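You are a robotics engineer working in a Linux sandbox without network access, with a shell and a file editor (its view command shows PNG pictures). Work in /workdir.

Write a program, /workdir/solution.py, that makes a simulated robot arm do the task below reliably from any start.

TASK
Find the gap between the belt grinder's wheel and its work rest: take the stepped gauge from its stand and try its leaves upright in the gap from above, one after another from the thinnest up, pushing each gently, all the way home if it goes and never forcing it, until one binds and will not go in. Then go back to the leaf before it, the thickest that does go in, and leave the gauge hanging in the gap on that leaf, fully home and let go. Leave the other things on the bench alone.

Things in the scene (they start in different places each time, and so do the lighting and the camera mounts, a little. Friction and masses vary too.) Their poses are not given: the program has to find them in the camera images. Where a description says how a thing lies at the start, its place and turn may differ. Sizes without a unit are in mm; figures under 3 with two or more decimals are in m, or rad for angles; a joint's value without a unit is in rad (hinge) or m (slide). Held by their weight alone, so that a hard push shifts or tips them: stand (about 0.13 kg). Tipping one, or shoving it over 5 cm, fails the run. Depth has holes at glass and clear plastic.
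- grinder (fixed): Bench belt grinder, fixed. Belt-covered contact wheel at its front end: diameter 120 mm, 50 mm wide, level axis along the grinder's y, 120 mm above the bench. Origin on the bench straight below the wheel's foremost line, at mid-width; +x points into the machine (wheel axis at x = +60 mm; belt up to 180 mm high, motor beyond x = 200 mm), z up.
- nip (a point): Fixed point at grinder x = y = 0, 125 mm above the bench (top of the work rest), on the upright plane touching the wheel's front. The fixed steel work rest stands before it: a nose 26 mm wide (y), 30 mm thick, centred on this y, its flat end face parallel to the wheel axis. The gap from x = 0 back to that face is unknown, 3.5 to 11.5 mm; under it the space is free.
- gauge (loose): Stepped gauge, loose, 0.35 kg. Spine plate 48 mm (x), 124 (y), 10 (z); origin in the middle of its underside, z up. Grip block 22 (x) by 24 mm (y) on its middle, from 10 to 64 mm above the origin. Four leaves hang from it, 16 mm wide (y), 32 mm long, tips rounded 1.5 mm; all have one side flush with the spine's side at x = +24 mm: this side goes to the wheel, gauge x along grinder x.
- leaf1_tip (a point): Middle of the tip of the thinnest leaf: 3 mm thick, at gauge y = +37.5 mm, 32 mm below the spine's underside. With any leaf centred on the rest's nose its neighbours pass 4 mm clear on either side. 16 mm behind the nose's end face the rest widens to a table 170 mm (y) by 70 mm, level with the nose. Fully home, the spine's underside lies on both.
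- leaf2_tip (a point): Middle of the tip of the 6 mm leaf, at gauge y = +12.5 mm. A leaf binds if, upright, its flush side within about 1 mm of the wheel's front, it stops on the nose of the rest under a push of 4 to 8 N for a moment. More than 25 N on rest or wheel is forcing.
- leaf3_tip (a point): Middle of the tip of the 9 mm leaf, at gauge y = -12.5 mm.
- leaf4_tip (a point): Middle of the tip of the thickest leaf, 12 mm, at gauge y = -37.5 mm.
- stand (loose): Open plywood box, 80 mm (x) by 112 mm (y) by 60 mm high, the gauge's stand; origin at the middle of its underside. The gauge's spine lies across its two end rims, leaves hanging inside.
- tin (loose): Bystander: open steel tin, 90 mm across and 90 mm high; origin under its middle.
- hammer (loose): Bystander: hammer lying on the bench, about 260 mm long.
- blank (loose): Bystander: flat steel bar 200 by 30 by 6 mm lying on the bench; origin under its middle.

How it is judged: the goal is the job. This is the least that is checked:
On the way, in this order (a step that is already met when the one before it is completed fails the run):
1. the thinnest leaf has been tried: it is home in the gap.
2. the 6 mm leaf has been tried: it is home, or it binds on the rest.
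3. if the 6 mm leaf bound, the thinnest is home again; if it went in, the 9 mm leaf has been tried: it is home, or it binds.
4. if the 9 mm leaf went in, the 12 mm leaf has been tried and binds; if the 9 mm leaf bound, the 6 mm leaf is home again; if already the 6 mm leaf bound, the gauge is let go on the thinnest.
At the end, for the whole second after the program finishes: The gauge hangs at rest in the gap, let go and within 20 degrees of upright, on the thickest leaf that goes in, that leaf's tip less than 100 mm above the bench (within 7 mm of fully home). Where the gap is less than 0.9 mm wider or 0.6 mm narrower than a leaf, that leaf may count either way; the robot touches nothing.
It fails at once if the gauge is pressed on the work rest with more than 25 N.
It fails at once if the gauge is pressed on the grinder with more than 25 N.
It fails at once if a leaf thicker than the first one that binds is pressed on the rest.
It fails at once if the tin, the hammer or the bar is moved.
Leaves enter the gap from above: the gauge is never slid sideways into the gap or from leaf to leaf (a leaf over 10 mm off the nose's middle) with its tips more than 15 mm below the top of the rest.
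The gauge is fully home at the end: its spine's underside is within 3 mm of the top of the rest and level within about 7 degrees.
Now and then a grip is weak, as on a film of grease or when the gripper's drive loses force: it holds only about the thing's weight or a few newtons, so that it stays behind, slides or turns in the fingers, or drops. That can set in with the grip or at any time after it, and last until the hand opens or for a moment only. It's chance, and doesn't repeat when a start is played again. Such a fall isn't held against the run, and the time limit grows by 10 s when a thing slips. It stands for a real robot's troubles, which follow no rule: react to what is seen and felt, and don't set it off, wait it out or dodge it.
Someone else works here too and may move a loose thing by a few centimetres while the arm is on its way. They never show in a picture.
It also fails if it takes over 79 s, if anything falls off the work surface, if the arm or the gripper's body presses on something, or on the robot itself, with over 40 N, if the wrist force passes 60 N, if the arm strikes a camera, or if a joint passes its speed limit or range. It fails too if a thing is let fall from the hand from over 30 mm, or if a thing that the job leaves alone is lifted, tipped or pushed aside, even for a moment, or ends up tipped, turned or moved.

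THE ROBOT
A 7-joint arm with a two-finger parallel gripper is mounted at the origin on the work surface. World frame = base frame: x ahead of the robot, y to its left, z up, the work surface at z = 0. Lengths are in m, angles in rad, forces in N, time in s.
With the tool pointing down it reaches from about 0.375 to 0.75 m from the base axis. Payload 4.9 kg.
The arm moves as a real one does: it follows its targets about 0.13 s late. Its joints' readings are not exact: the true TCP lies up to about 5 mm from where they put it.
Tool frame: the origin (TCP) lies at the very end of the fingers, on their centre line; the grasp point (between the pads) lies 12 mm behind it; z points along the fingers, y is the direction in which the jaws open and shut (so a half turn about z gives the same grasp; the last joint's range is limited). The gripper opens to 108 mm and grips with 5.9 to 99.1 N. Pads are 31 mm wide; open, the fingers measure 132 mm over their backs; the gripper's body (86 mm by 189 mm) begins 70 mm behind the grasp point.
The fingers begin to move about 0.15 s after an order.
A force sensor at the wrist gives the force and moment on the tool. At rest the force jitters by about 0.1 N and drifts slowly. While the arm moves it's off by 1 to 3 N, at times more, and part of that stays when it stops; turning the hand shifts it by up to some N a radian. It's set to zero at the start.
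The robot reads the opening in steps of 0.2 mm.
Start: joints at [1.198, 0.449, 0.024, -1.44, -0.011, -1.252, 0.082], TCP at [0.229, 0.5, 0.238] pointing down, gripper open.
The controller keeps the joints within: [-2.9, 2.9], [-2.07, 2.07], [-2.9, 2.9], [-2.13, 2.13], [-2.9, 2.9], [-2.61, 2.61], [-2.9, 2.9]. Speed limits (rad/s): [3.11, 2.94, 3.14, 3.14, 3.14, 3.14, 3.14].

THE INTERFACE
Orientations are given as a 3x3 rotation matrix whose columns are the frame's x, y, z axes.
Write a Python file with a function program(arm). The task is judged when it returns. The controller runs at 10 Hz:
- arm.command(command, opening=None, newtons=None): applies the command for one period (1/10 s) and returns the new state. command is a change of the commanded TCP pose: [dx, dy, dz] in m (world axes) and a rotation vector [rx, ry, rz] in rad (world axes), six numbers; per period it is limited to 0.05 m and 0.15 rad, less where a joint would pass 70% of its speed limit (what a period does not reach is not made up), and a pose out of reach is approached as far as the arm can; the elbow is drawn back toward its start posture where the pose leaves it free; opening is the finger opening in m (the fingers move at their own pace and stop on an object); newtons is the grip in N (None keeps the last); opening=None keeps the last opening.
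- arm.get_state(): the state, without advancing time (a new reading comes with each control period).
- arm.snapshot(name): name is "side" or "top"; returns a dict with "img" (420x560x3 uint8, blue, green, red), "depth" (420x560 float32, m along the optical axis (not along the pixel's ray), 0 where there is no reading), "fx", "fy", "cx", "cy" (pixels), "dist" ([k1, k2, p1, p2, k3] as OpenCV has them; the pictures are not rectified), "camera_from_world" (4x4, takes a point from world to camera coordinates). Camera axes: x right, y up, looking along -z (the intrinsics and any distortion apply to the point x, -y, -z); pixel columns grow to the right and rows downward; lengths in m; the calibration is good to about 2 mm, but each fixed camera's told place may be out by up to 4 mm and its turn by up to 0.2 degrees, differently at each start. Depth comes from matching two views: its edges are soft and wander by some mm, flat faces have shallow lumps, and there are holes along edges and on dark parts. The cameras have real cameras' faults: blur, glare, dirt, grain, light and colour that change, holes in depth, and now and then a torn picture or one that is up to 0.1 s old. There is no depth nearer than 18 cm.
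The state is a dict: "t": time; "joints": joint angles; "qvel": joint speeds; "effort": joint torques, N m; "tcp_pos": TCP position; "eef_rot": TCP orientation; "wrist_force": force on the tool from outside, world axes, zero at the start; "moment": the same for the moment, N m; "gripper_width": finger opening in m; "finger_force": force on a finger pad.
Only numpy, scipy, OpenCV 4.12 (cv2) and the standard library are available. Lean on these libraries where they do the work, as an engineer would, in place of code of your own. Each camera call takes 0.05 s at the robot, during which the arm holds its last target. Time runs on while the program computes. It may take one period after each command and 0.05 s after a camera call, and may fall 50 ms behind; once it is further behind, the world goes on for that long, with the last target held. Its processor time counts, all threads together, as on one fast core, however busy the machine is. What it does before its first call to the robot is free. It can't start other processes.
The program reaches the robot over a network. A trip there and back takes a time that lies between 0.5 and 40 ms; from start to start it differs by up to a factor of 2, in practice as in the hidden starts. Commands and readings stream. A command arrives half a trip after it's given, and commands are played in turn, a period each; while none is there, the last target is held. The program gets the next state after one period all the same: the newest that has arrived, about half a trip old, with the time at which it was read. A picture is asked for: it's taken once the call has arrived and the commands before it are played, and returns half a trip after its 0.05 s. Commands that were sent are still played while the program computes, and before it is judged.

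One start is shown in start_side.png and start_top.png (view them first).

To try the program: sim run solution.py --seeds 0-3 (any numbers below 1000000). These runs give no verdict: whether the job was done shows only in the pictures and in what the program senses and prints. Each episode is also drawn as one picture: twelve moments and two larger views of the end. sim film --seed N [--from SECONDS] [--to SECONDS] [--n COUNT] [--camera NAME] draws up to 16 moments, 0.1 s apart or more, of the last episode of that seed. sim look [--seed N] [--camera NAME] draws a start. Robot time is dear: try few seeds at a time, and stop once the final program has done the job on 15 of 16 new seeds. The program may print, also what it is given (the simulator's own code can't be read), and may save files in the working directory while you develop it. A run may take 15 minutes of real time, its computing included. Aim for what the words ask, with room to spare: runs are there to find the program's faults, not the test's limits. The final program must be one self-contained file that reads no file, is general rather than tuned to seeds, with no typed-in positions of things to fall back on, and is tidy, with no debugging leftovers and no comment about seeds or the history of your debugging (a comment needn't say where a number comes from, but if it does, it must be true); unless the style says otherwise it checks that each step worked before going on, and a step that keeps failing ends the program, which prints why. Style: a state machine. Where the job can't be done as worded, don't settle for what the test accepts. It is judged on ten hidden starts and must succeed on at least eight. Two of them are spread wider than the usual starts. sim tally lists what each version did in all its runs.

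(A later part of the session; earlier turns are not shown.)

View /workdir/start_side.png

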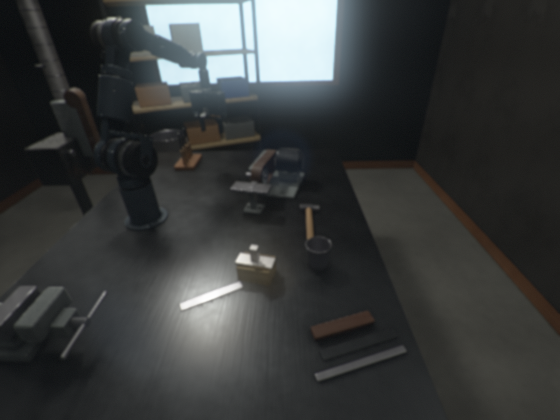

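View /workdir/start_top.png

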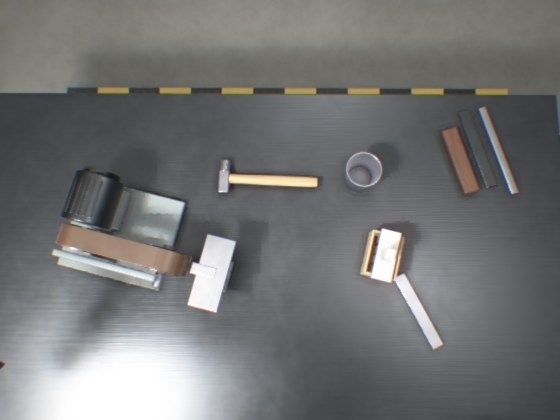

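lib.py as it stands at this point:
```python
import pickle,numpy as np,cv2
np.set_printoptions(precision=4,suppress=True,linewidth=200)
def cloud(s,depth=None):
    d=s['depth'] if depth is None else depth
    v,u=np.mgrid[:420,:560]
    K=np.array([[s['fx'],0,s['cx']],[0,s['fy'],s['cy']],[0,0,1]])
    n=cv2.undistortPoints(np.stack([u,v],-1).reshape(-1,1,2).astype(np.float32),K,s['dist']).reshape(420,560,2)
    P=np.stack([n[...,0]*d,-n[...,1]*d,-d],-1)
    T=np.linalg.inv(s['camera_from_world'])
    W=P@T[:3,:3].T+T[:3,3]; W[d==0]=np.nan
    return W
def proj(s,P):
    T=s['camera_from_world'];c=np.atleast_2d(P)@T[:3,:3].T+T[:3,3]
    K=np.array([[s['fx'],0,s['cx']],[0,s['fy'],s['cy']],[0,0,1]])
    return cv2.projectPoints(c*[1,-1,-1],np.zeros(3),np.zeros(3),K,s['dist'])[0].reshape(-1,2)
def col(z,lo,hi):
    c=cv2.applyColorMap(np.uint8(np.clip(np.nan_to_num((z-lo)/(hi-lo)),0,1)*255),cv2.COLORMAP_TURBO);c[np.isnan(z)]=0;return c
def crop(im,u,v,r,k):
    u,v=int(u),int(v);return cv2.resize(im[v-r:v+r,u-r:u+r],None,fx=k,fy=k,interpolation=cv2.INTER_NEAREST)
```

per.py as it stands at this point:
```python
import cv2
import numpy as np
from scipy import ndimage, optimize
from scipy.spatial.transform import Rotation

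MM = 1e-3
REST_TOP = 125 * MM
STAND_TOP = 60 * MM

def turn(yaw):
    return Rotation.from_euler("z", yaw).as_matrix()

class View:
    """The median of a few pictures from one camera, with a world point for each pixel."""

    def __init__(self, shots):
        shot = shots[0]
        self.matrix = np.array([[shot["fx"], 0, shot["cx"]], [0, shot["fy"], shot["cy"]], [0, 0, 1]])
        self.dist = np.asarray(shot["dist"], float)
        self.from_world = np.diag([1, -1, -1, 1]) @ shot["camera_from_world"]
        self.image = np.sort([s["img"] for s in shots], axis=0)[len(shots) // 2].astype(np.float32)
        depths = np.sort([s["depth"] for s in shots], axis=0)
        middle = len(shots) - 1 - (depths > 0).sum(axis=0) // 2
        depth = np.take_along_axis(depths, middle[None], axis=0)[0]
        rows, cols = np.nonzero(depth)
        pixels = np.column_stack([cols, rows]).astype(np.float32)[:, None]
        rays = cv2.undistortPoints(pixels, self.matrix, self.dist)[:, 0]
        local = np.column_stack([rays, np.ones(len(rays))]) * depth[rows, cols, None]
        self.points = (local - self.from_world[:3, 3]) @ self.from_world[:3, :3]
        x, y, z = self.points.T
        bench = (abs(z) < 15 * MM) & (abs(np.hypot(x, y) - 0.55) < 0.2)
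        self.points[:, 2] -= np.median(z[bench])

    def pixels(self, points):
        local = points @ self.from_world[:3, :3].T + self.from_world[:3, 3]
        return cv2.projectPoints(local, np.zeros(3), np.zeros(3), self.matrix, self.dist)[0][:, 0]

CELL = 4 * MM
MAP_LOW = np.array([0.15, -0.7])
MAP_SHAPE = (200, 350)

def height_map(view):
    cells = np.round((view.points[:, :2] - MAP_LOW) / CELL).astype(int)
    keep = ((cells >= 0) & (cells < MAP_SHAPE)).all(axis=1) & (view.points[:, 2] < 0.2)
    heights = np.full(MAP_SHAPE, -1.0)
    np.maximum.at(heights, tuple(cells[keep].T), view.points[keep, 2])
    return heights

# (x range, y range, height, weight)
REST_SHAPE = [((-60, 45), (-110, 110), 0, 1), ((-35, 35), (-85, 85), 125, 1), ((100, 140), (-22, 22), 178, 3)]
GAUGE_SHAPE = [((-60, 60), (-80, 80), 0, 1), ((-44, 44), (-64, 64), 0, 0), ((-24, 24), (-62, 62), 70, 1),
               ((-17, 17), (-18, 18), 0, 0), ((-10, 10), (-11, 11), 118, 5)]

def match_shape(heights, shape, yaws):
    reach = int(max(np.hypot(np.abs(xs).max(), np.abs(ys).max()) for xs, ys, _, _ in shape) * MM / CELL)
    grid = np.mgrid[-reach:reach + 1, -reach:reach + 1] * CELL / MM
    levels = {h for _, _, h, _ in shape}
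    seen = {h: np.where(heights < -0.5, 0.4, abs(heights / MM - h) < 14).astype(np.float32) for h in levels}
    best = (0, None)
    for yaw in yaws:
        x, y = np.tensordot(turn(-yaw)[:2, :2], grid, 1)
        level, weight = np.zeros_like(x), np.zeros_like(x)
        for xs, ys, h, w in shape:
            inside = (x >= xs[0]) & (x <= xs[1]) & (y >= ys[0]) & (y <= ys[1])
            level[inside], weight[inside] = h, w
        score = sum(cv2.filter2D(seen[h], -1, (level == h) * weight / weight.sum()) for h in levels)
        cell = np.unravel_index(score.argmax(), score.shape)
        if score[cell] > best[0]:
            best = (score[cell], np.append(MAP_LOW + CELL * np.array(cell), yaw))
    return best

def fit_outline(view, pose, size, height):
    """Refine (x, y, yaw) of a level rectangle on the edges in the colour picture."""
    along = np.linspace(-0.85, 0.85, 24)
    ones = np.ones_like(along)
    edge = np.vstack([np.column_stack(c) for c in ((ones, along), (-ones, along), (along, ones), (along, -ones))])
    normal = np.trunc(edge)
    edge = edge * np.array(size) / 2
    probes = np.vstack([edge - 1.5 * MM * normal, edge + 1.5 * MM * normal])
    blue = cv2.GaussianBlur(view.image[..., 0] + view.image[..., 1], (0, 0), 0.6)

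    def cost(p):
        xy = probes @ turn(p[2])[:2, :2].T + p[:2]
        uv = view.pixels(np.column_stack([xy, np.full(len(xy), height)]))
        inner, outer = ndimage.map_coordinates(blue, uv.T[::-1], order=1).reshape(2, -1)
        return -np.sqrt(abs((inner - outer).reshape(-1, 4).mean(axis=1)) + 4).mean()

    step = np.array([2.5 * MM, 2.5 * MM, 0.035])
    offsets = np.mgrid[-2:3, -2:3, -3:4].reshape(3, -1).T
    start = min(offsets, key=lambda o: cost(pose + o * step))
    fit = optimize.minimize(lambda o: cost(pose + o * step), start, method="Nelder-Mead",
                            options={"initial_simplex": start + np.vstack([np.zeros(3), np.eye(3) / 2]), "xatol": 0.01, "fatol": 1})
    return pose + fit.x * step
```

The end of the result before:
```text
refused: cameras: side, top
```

```bash
cd /workdir; cat > solution.py <<'E'
"""Find the gap at a belt grinder's work rest with a stepped gauge, and leave the gauge hanging in it.

The top camera finds the rest and the gauge to a few millimetres. The wheel's front and the
top of the rest are then found by touch, and the leaves are tried under force control.
"""
import cv2
import numpy as np
from scipy import ndimage, optimize
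from scipy.spatial.transform import Rotation

MM = 1e-3
UP = np.array([0.0, 0.0, 1.0])

# Grinder
REST_TOP = 125 * MM
TABLE_SIZE = (70 * MM, 170 * MM)
TABLE_TO_NOSE_END = 51 * MM
WHEEL_RADIUS = 60 * MM
WHEEL_AXIS_HEIGHT = 120 * MM

# Gauge and stand
STAND_TOP = 60 * MM
SPINE_SIZE = (48 * MM, 124 * MM)
SPINE_THICKNESS = 10 * MM
BLOCK_WIDTH = 22 * MM
LEAF_LENGTH = 32 * MM
TIP_RADIUS = 1.5 * MM
LEAF_MM = (3, 6, 9, 12)
LEAF_Y = (37.5 * MM, 12.5 * MM, -12.5 * MM, -37.5 * MM)

# The jaws shut along the gauge's x, so that the pads hold the leaves parallel to the wheel's front.
TOOL_IN_GAUGE = np.array([[0.0, -1, 0], [-1, 0, 0], [0, 0, -1]])
GRIP_HEIGHT = 22 * MM  # fingertips above the spine's underside
TIPS_FROM_TCP = np.array([SPINE_SIZE[0] / 2, 0, -GRIP_HEIGHT - LEAF_LENGTH])
OPEN_WIDE = 60 * MM
OPEN_AT_WHEEL = 28 * MM
TRAVEL_HEIGHT = 0.25
HOVER = 5 * MM  # leaf tips above the rest between tries
SIDE_BIAS = 1.5 * MM  # extra room between the nose and the next thicker leaf

# Forces, N
GRIP = 70
WEIGHT = 3.4
TOUCH = 2
PUSH = 6
COLLISION = 15

# Shapes seen from above, in mm: (x range, y range, height, weight). Later patches cover earlier ones.
REST_SHAPE = [((-60, 45), (-110, 110), 0, 1), ((-35, 35), (-85, 85), 125, 1), ((100, 140), (-22, 22), 178, 3)]
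GAUGE_SHAPE = [((-60, 60), (-80, 80), 0, 1), ((-44, 44), (-64, 64), 0, 0), ((-24, 24), (-62, 62), 70, 1),
               ((-17, 17), (-18, 18), 0, 0), ((-10, 10), (-11, 11), 118, 5)]
CELL = 5 * MM
MAP_CORNER = np.array([0.2, -0.6])
MAP_SHAPE = (140, 230)
GOOD_MATCH = 0.7


class Trouble(Exception):
    """A step did not work. `remedy` is the state that deals with it, None if there is none."""

    def __init__(self, why, remedy=None):
        super().__init__(why)
        self.remedy = remedy


def turn(yaw):
    return Rotation.from_euler("z", yaw).as_matrix()


class View:
    """The median of three pictures from one camera, with the world points that they show."""

    def __init__(self, arm, camera):
        shots = [arm.snapshot(camera) for _ in range(3)]
        shot = shots[0]
        self.matrix = np.array([[shot["fx"], 0, shot["cx"]], [0, shot["fy"], shot["cy"]], [0, 0, 1]])
        self.dist = np.asarray(shot["dist"], float)
        self.from_world = np.diag([1, -1, -1, 1]) @ shot["camera_from_world"]
        self.image = np.median([s["img"][..., :2].sum(axis=2, dtype=np.float32) for s in shots], axis=0)
        depths = np.sort([s["depth"] for s in shots], axis=0)
        depth = np.where(depths[1] > 0, depths[1], depths[2])
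        rows, cols = np.nonzero(depth)
        pixels = np.column_stack([cols, rows]).astype(np.float32)[:, None]
        rays = cv2.undistortPoints(pixels, self.matrix, self.dist)[:, 0]
        local = np.column_stack([rays, np.ones(len(rays))]) * depth[rows, cols, None]
        self.points = (local - self.from_world[:3, 3]) @ self.from_world[:3, :3]
        x, y, z = self.points.T
        bench = (abs(z) < 15 * MM) & (abs(np.hypot(x, y) - 0.55) < 0.2)
        self.points[:, 2] -= np.median(z[bench])

    def pixels(self, points):
        local = points @ self.from_world[:3, :3].T + self.from_world[:3, 3]
        return cv2.projectPoints(local, np.zeros(3), np.zeros(3), self.matrix, self.dist)[0][:, 0]

    def match_shape(self, shape, yaws):
        """Score (0 to 1) and (x, y, yaw) of the place where the shape best fits the heights seen."""
        cells = np.round((self.points[:, :2] - MAP_CORNER) / CELL).astype(int)
        keep = ((cells >= 0) & (cells < MAP_SHAPE)).all(axis=1) & (self.points[:, 2] < 0.2)
        heights = np.full(MAP_SHAPE, -np.inf)
        np.maximum.at(heights, tuple(cells[keep].T), self.points[keep, 2] / MM)
        seen = {h: np.where(np.isinf(heights), 0.4, abs(heights - h) < 14).astype(np.float32) for _, _, h, _ in shape}
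        reach = int(max(np.hypot(*np.abs([xs, ys]).max(axis=1)) for xs, ys, _, _ in shape) * MM / CELL)
        grid = np.mgrid[-reach:reach + 1, -reach:reach + 1] * CELL / MM
        found = []
        for yaw in yaws:
            x, y = np.tensordot(turn(-yaw)[:2, :2], grid, 1)
            level, weight = np.zeros((2, *x.shape), np.float32)
            for xs, ys, h, w in shape:
                inside = (x >= xs[0]) & (x <= xs[1]) & (y >= ys[0]) & (y <= ys[1])
                level[inside], weight[inside] = h, w
            score = sum(cv2.filter2D(seen[h], -1, (level == h) * weight) for h in seen) / weight.sum()
            cell = np.unravel_index(score.argmax(), score.shape)
            found.append((score[cell], np.append(MAP_CORNER + CELL * np.array(cell), yaw)))
        return max(found, key=lambda f: f[0])

    def fit_outline(self, pose, size, height):
        """Refine (x, y, yaw) of a level rectangle on the picture's edges, which are sharper than depth's."""
        along = np.linspace(-0.85, 0.85, 24)
        one = np.ones_like(along)
        edge = np.hstack([(one, along), (-one, along), (along, one), (along, -one)]).T
        probes = np.vstack([edge * size / 2 + side * np.trunc(edge) for side in (-1.5 * MM, 1.5 * MM)])
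        image = cv2.GaussianBlur(self.image, (0, 0), 0.6)
        step = np.array([2.5 * MM, 2.5 * MM, 0.035])

        def cost(offset):
            x, y, yaw = pose + offset * step
            uv = self.pixels(probes @ turn(yaw)[:, :2].T + [x, y, height])
            inner, outer = ndimage.map_coordinates(image, uv.T[::-1], order=1).reshape(2, -1)
            return -np.sqrt(abs((inner - outer).reshape(-1, 4).mean(axis=1)) + 4).mean()

        start = min(np.mgrid[-3:4, -3:4, -4:5].reshape(3, -1).T, key=cost)
        simplex = start + np.vstack([np.zeros(3), np.eye(3) / 2])
        fit = optimize.minimize(cost, start, method="Nelder-Mead",
                                options={"initial_simplex": simplex, "xatol": 0.01, "fatol": 1})
        return pose + fit.x * step

    def stand_centroid(self, origin, axes):
        """Middle of all that is seen at the stand's height around a place: it tells if the stand has moved."""
        local = (self.points - origin) @ axes
        near = (abs(local + 5 * MM * UP) < np.array([70, 80, 35]) * MM).all(axis=1)
        return local[near].sum(axis=0) / max(near.sum(), 1)


class Hand:
    """Moves the gripper and feels with it. Its orientation is given as the axes of a gauge held in it."""

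    def __init__(self, arm):
        self.arm = arm
        self.state = arm.get_state()
        self.pos = np.array(self.state["tcp_pos"])
        self.axes = self.state["eef_rot"] @ TOOL_IN_GAUGE.T

    @property
    def force(self):
        return np.array(self.state["wrist_force"])

    @property
    def tips(self):
        """Measured middle of the line on which the leaves' flush side meets their tips."""
        return self.state["tcp_pos"] + self.state["eef_rot"] @ TOOL_IN_GAUGE.T @ TIPS_FROM_TCP

    def step(self, shift=(0, 0, 0), spin=(0, 0, 0), **fingers):
        self.state = self.arm.command(np.concatenate([shift, spin]).astype(float), **fingers)
        self.pos = self.pos + shift
        self.axes = Rotation.from_rotvec(spin).as_matrix() @ self.axes

    def move(self, pos, axes=None, speed=0.3, limit=COLLISION):
        """Smooth straight move at a mean speed. Stops and returns False if the force changes by `limit`."""
        shift = pos - self.pos
        spin = np.zeros(3) if axes is None else Rotation.from_matrix(axes @ self.axes.T).as_rotvec()
        length = np.linalg.norm(shift)
        seconds = max(length / speed, 3 * np.sqrt(length), np.linalg.norm(spin) / 0.7, 0.1)
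        shares = np.diff(-np.cos(np.linspace(0, np.pi, int(np.ceil(seconds * 10)) + 1))) / 2
        before = self.force
        for share in shares:
            self.step(shift * share, spin * share)
            if np.linalg.norm(self.force - before) > limit:
                self.step(self.state["tcp_pos"] - self.pos)
                return False
        return True

    def feel(self, periods, settle=0):
        """Hold still and return the mean force and moment."""
        readings = []
        for _ in range(settle + periods):
            self.step()
            readings.append([self.force, self.state["moment"]])
        return np.mean(readings[settle:], axis=0)

    def set_jaws(self, opening):
        """Work the fingers and wait until they stop."""
        self.step(opening=opening, newtons=GRIP)
        for period in range(15):
            width = self.state["gripper_width"]
            self.step()
            if period >= 2 and abs(self.state["gripper_width"] - width) < 0.5 * MM:
                break

    def on_block(self):
        return abs(self.state["gripper_width"] - BLOCK_WIDTH) < 1 * MM


class Job:
    """The state machine: each state returns the next one, or raises Trouble.

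    Places at the grinder are those of the gauge's tips in the grinder's axes, measured from the
    top of the nose's end as the camera saw it.
    """

    MAX_TRIES = 4

    def __init__(self, arm):
        self.arm = arm
        self.hand = Hand(arm)
        self.nose = self.axes = None
        self.stand = self.stand_axes = self.stand_seen = None
        self.wheel_touch = None
        self.rest_z = 0.0
        self.hanging_force = None
        self.leaf = 0
        self.binding_leaf = None

    def run(self):
        state, failures = self.find_rest, {}
        while state:
            try:
                state = state()
            except Trouble as trouble:
                failures[state] = failures.get(state, 0) + 1
                self.say(f"{state.__name__}: {trouble}")
                if trouble.remedy is None or failures[state] >= self.MAX_TRIES:
                    self.say(f"giving up: {trouble}")
                    return
                state = trouble.remedy

    def say(self, text):
        print(f"{self.hand.state['t']:5.1f} s  {text}")

    # States

    def find_rest(self):
        view = View(self.arm, "top")
        score, pose = view.match_shape(REST_SHAPE, np.arange(0, 2 * np.pi, 0.12))
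        if score < GOOD_MATCH:
            raise Trouble("the work rest is not to be seen", self.find_rest)
        x, y, yaw = view.fit_outline(pose, TABLE_SIZE, REST_TOP)
        self.axes = turn(yaw)
        self.nose = np.array([x, y, REST_TOP]) + self.axes[:, 0] * TABLE_TO_NOSE_END
        return self.find_gauge

    def find_gauge(self):
        side, top = View(self.arm, "side"), View(self.arm, "top")
        facing = np.arctan2(self.axes[1, 0], self.axes[0, 0])
        score, pose = top.match_shape(GAUGE_SHAPE, facing + np.arange(-np.pi / 2, np.pi / 2, 0.1))
        if score < GOOD_MATCH:
            raise Trouble("the gauge is not to be seen on its stand", self.find_gauge)
        x, y, yaw = top.fit_outline(pose, SPINE_SIZE, STAND_TOP + SPINE_THICKNESS)
        self.stand, self.stand_axes = np.array([x, y, STAND_TOP]), turn(yaw)
        self.stand_seen = side.stand_centroid(self.stand, self.stand_axes)
        return self.reach

    def reach(self):
        self.rise()
        self.go(self.stand + (TRAVEL_HEIGHT - STAND_TOP) * UP, self.stand_axes)
        self.go(self.stand + 80 * MM * UP)
        shift = View(self.arm, "side").stand_centroid(self.stand, self.stand_axes) - self.stand_seen
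        print("DBG shift", shift / MM)
        if np.linalg.norm(shift) > 4 * MM:
            raise Trouble("the stand has been moved", self.clear_view)
        return self.take

    def clear_view(self):
        self.rise()
        self.go(self.nose + (TRAVEL_HEIGHT - REST_TOP) * UP + 0.05 * self.axes[:, 0], self.axes)
        return self.find_gauge

    def take(self):
        hand = self.hand
        hand.step(opening=OPEN_WIDE)
        if not hand.move(self.stand + GRIP_HEIGHT * UP, speed=0.05, limit=7):
            raise Trouble("the fingers met something above the gauge", self.clear_view)
        empty = hand.feel(8, settle=2)
        hand.set_jaws(0)
        if not hand.on_block():
            hand.set_jaws(OPEN_WIDE)
            raise Trouble("the fingers missed the grip block", self.clear_view)
        self.go(hand.pos + 12 * MM * UP)
        force, moment = (hand.feel(8, settle=2) - empty) @ hand.axes
        print("DBG load", force, moment)
        if force[2] > -0.6 * WEIGHT:
            hand.set_jaws(OPEN_WIDE)
            raise Trouble("the gauge stayed behind", self.clear_view)
        return self.carry

    def carry(self):
        above = self.tcp_for(1 * MM, 0, 30 * MM)
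        self.rise(above[2])
        self.go(above, self.axes)
        return self.touch_wheel

    def touch_wheel(self):
        self.hanging_force = self.hand.feel(2, settle=2)[0]
        while self.aim[2] > HOVER and np.linalg.norm(self.load) < TOUCH:
            self.nudge(z=-0.8 * MM)
        self.hanging_force = self.hand.feel(2, settle=1)[0]
        while self.load[0] > -TOUCH:
            if self.aim[0] > 24 * MM:
                raise Trouble("the wheel is not where it was seen")
            self.nudge(x=0.5 * MM)
        self.wheel_touch = self.tips
        print("DBG wheel", self.wheel_touch / MM, self.wheel_x / MM)
        self.go(self.tcp_for(self.wheel_x - 1 * MM, 0, HOVER))
        return self.try_leaf

    def try_leaf(self):
        depth = self.insert(self.leaf)
        name = f"the {LEAF_MM[self.leaf]} mm leaf"
        print("DBG depth", depth / MM, self.tips / MM, self.wheel_x / MM, self.load)
        if depth > LEAF_LENGTH / 2:
            self.say(f"{name} is home")
            self.rest_z = self.tips[2] + LEAF_LENGTH
            if self.binding_leaf:
                return self.let_go
            self.leaf += 1
        else:
            self.say(f"{name} binds")
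            self.binding_leaf = self.leaf
            self.leaf -= 1
        return self.withdraw

    def withdraw(self):
        self.go(self.hand.pos + (self.rest_z + HOVER - self.aim[2]) * UP, speed=0.04)
        return self.try_leaf

    def let_go(self):
        self.hand.set_jaws(OPEN_AT_WHEEL)
        self.go(self.hand.pos + 60 * MM * UP, speed=0.05)
        self.rise()

    # Moves and measures that the states share

    @property
    def tips(self):
        return (self.hand.tips - self.nose) @ self.axes

    @property
    def aim(self):
        """Where the tips are commanded to be."""
        return (self.hand.pos - self.nose) @ self.axes + TIPS_FROM_TCP

    @property
    def load(self):
        """Force of the grinder on the gauge."""
        return (self.hand.force - self.hanging_force) @ self.axes

    @property
    def wheel_x(self):
        """The wheel's front, from where a rounded tip touched the wheel above its axis."""
        x, _, z = self.wheel_touch
        above_axis = z - self.rest_z + TIP_RADIUS + REST_TOP - WHEEL_AXIS_HEIGHT
        radius = WHEEL_RADIUS + TIP_RADIUS
        return x - radius + np.sqrt(radius ** 2 - above_axis ** 2)

    def tcp_for(self, x, leaf, z):
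        return self.nose + self.axes @ ([x, -LEAF_Y[leaf] - SIDE_BIAS, z] - TIPS_FROM_TCP)

    def go(self, pos, axes=None, speed=0.3):
        if not self.hand.move(pos, axes, speed):
            raise Trouble("the hand ran into something")

    def rise(self, height=TRAVEL_HEIGHT):
        self.go(np.append(self.hand.pos[:2], height))

    def nudge(self, x=0.0, z=0.0):
        self.hand.step(self.axes @ [x, 0, z])

    def insert(self, leaf):
        """Lower a leaf along the wheel's front until it stands still under a gentle push. Returns its depth."""
        self.go(self.tcp_for(self.wheel_x, leaf, self.rest_z + HOVER))
        self.hanging_force = self.hand.feel(3, settle=2)[0]
        pushed = []
        for _ in range(150):
            depth, load = self.rest_z - self.tips[2], self.load
            if abs(load[0]) > 1.5:
                sideways = 0.04 * MM * (load[0] - np.copysign(1.5, load[0]))
            else:
                sideways = 0.2 * (self.wheel_x - self.tips[0]) * (load[2] < TOUCH)
            if load[2] > 1.2:
                down = min(0.02 * MM * (PUSH - load[2]), 0.2 * MM)
            elif -2 * MM < depth < 3 * MM or depth > LEAF_LENGTH - 3 * MM:
                down = 0.25 * MM
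            else:
                down = 0.8 * MM
            self.nudge(sideways, -down)
            pushed = pushed + [depth] if load[2] > PUSH - 1.5 else []
            if len(pushed) >= 6 and depth - pushed[-6] < 0.15 * MM:
                return depth
        raise Trouble("the leaf does not come to a stop")


def program(arm):
    cv2.setNumThreads(1)
    Job(arm).run()
E
cat > wrap.txt <<'E'


import pickle
np.set_printoptions(precision=3,suppress=True,linewidth=200)
class _Arm:
    def __init__(s,a): s.a=a;s.log=[];s.pics=[];s.p=np.array(a.get_state()['tcp_pos'])
    def get_state(s): return s.a.get_state()
    def snapshot(s,n):
        r=s.a.snapshot(n);s.pics.append((n,s.a.get_state()['t'],r));return r
    def command(s,c,**k):
        r=s.a.command(c,**k);s.p=s.p+c[:3];s.log.append((s.p,r));return r
def program(arm):
    cv2.setNumThreads(1);a=_Arm(arm);j=Job(a)
    try: j.run()
    finally:
        print('END',arm.get_state()['t'])
        for n in('top','side'):
            for _ in range(3):a.snapshot(n)
        tag='%06d'%(abs(a.pics[0][2]['camera_from_world'][0,3])*1e8%1e6);print('TAG',tag)
        pickle.dump(dict(log=a.log,pics=a.pics,nose=j.nose,axes=j.axes),open('data/r_%s.pkl'%tag,'wb'))
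E
cat > run.sh <<'E'
#!/bin/bash
cat solution.py wrap.txt $2 > dev.py; sim run dev.py --seeds $1 | tee -a all.log > last.log
awk '/^seed [0-9]+:/{s=$2+0} /TAG/{system("mv data/r_"$2".pkl data/r"s".pkl")}' last.log; grep -v -e TAG -e printed: last.log | sed 's/(forces smoothed.*limit)//'
E
chmod +x run.sh
cat > tr.py <<'E'
import sys
from lib import *
from solution import *
d=pickle.load(open(f'data/r{sys.argv[1]}.pkl','rb'));A=d['axes'];f=lambda v,p=2:' '.join(f'{x:7.{p}f}' for x in v)
for p,s in d['log'][::int(sys.argv[4]) if len(sys.argv)>4 else 1]:
    if float(sys.argv[2])<=s['t']<=float(sys.argv[3]):
        print(f"{s['t']:5.1f} aim",f(((p-d['nose'])@A+TIPS_FROM_TCP)*1e3),'|tip',f((s['tcp_pos']+s['eef_rot']@TOOL_IN_GAUGE.T@TIPS_FROM_TCP-d['nose'])@A*1e3),'|F',f(s['wrist_force']@A,1),'|M',f(s['moment']@A),'|%.1f %.0f'%(s['gripper_width']*1e3,s['finger_force']))
E
./run.sh 1; python3 tr.py 1 14 45 | tr -s ' '
```

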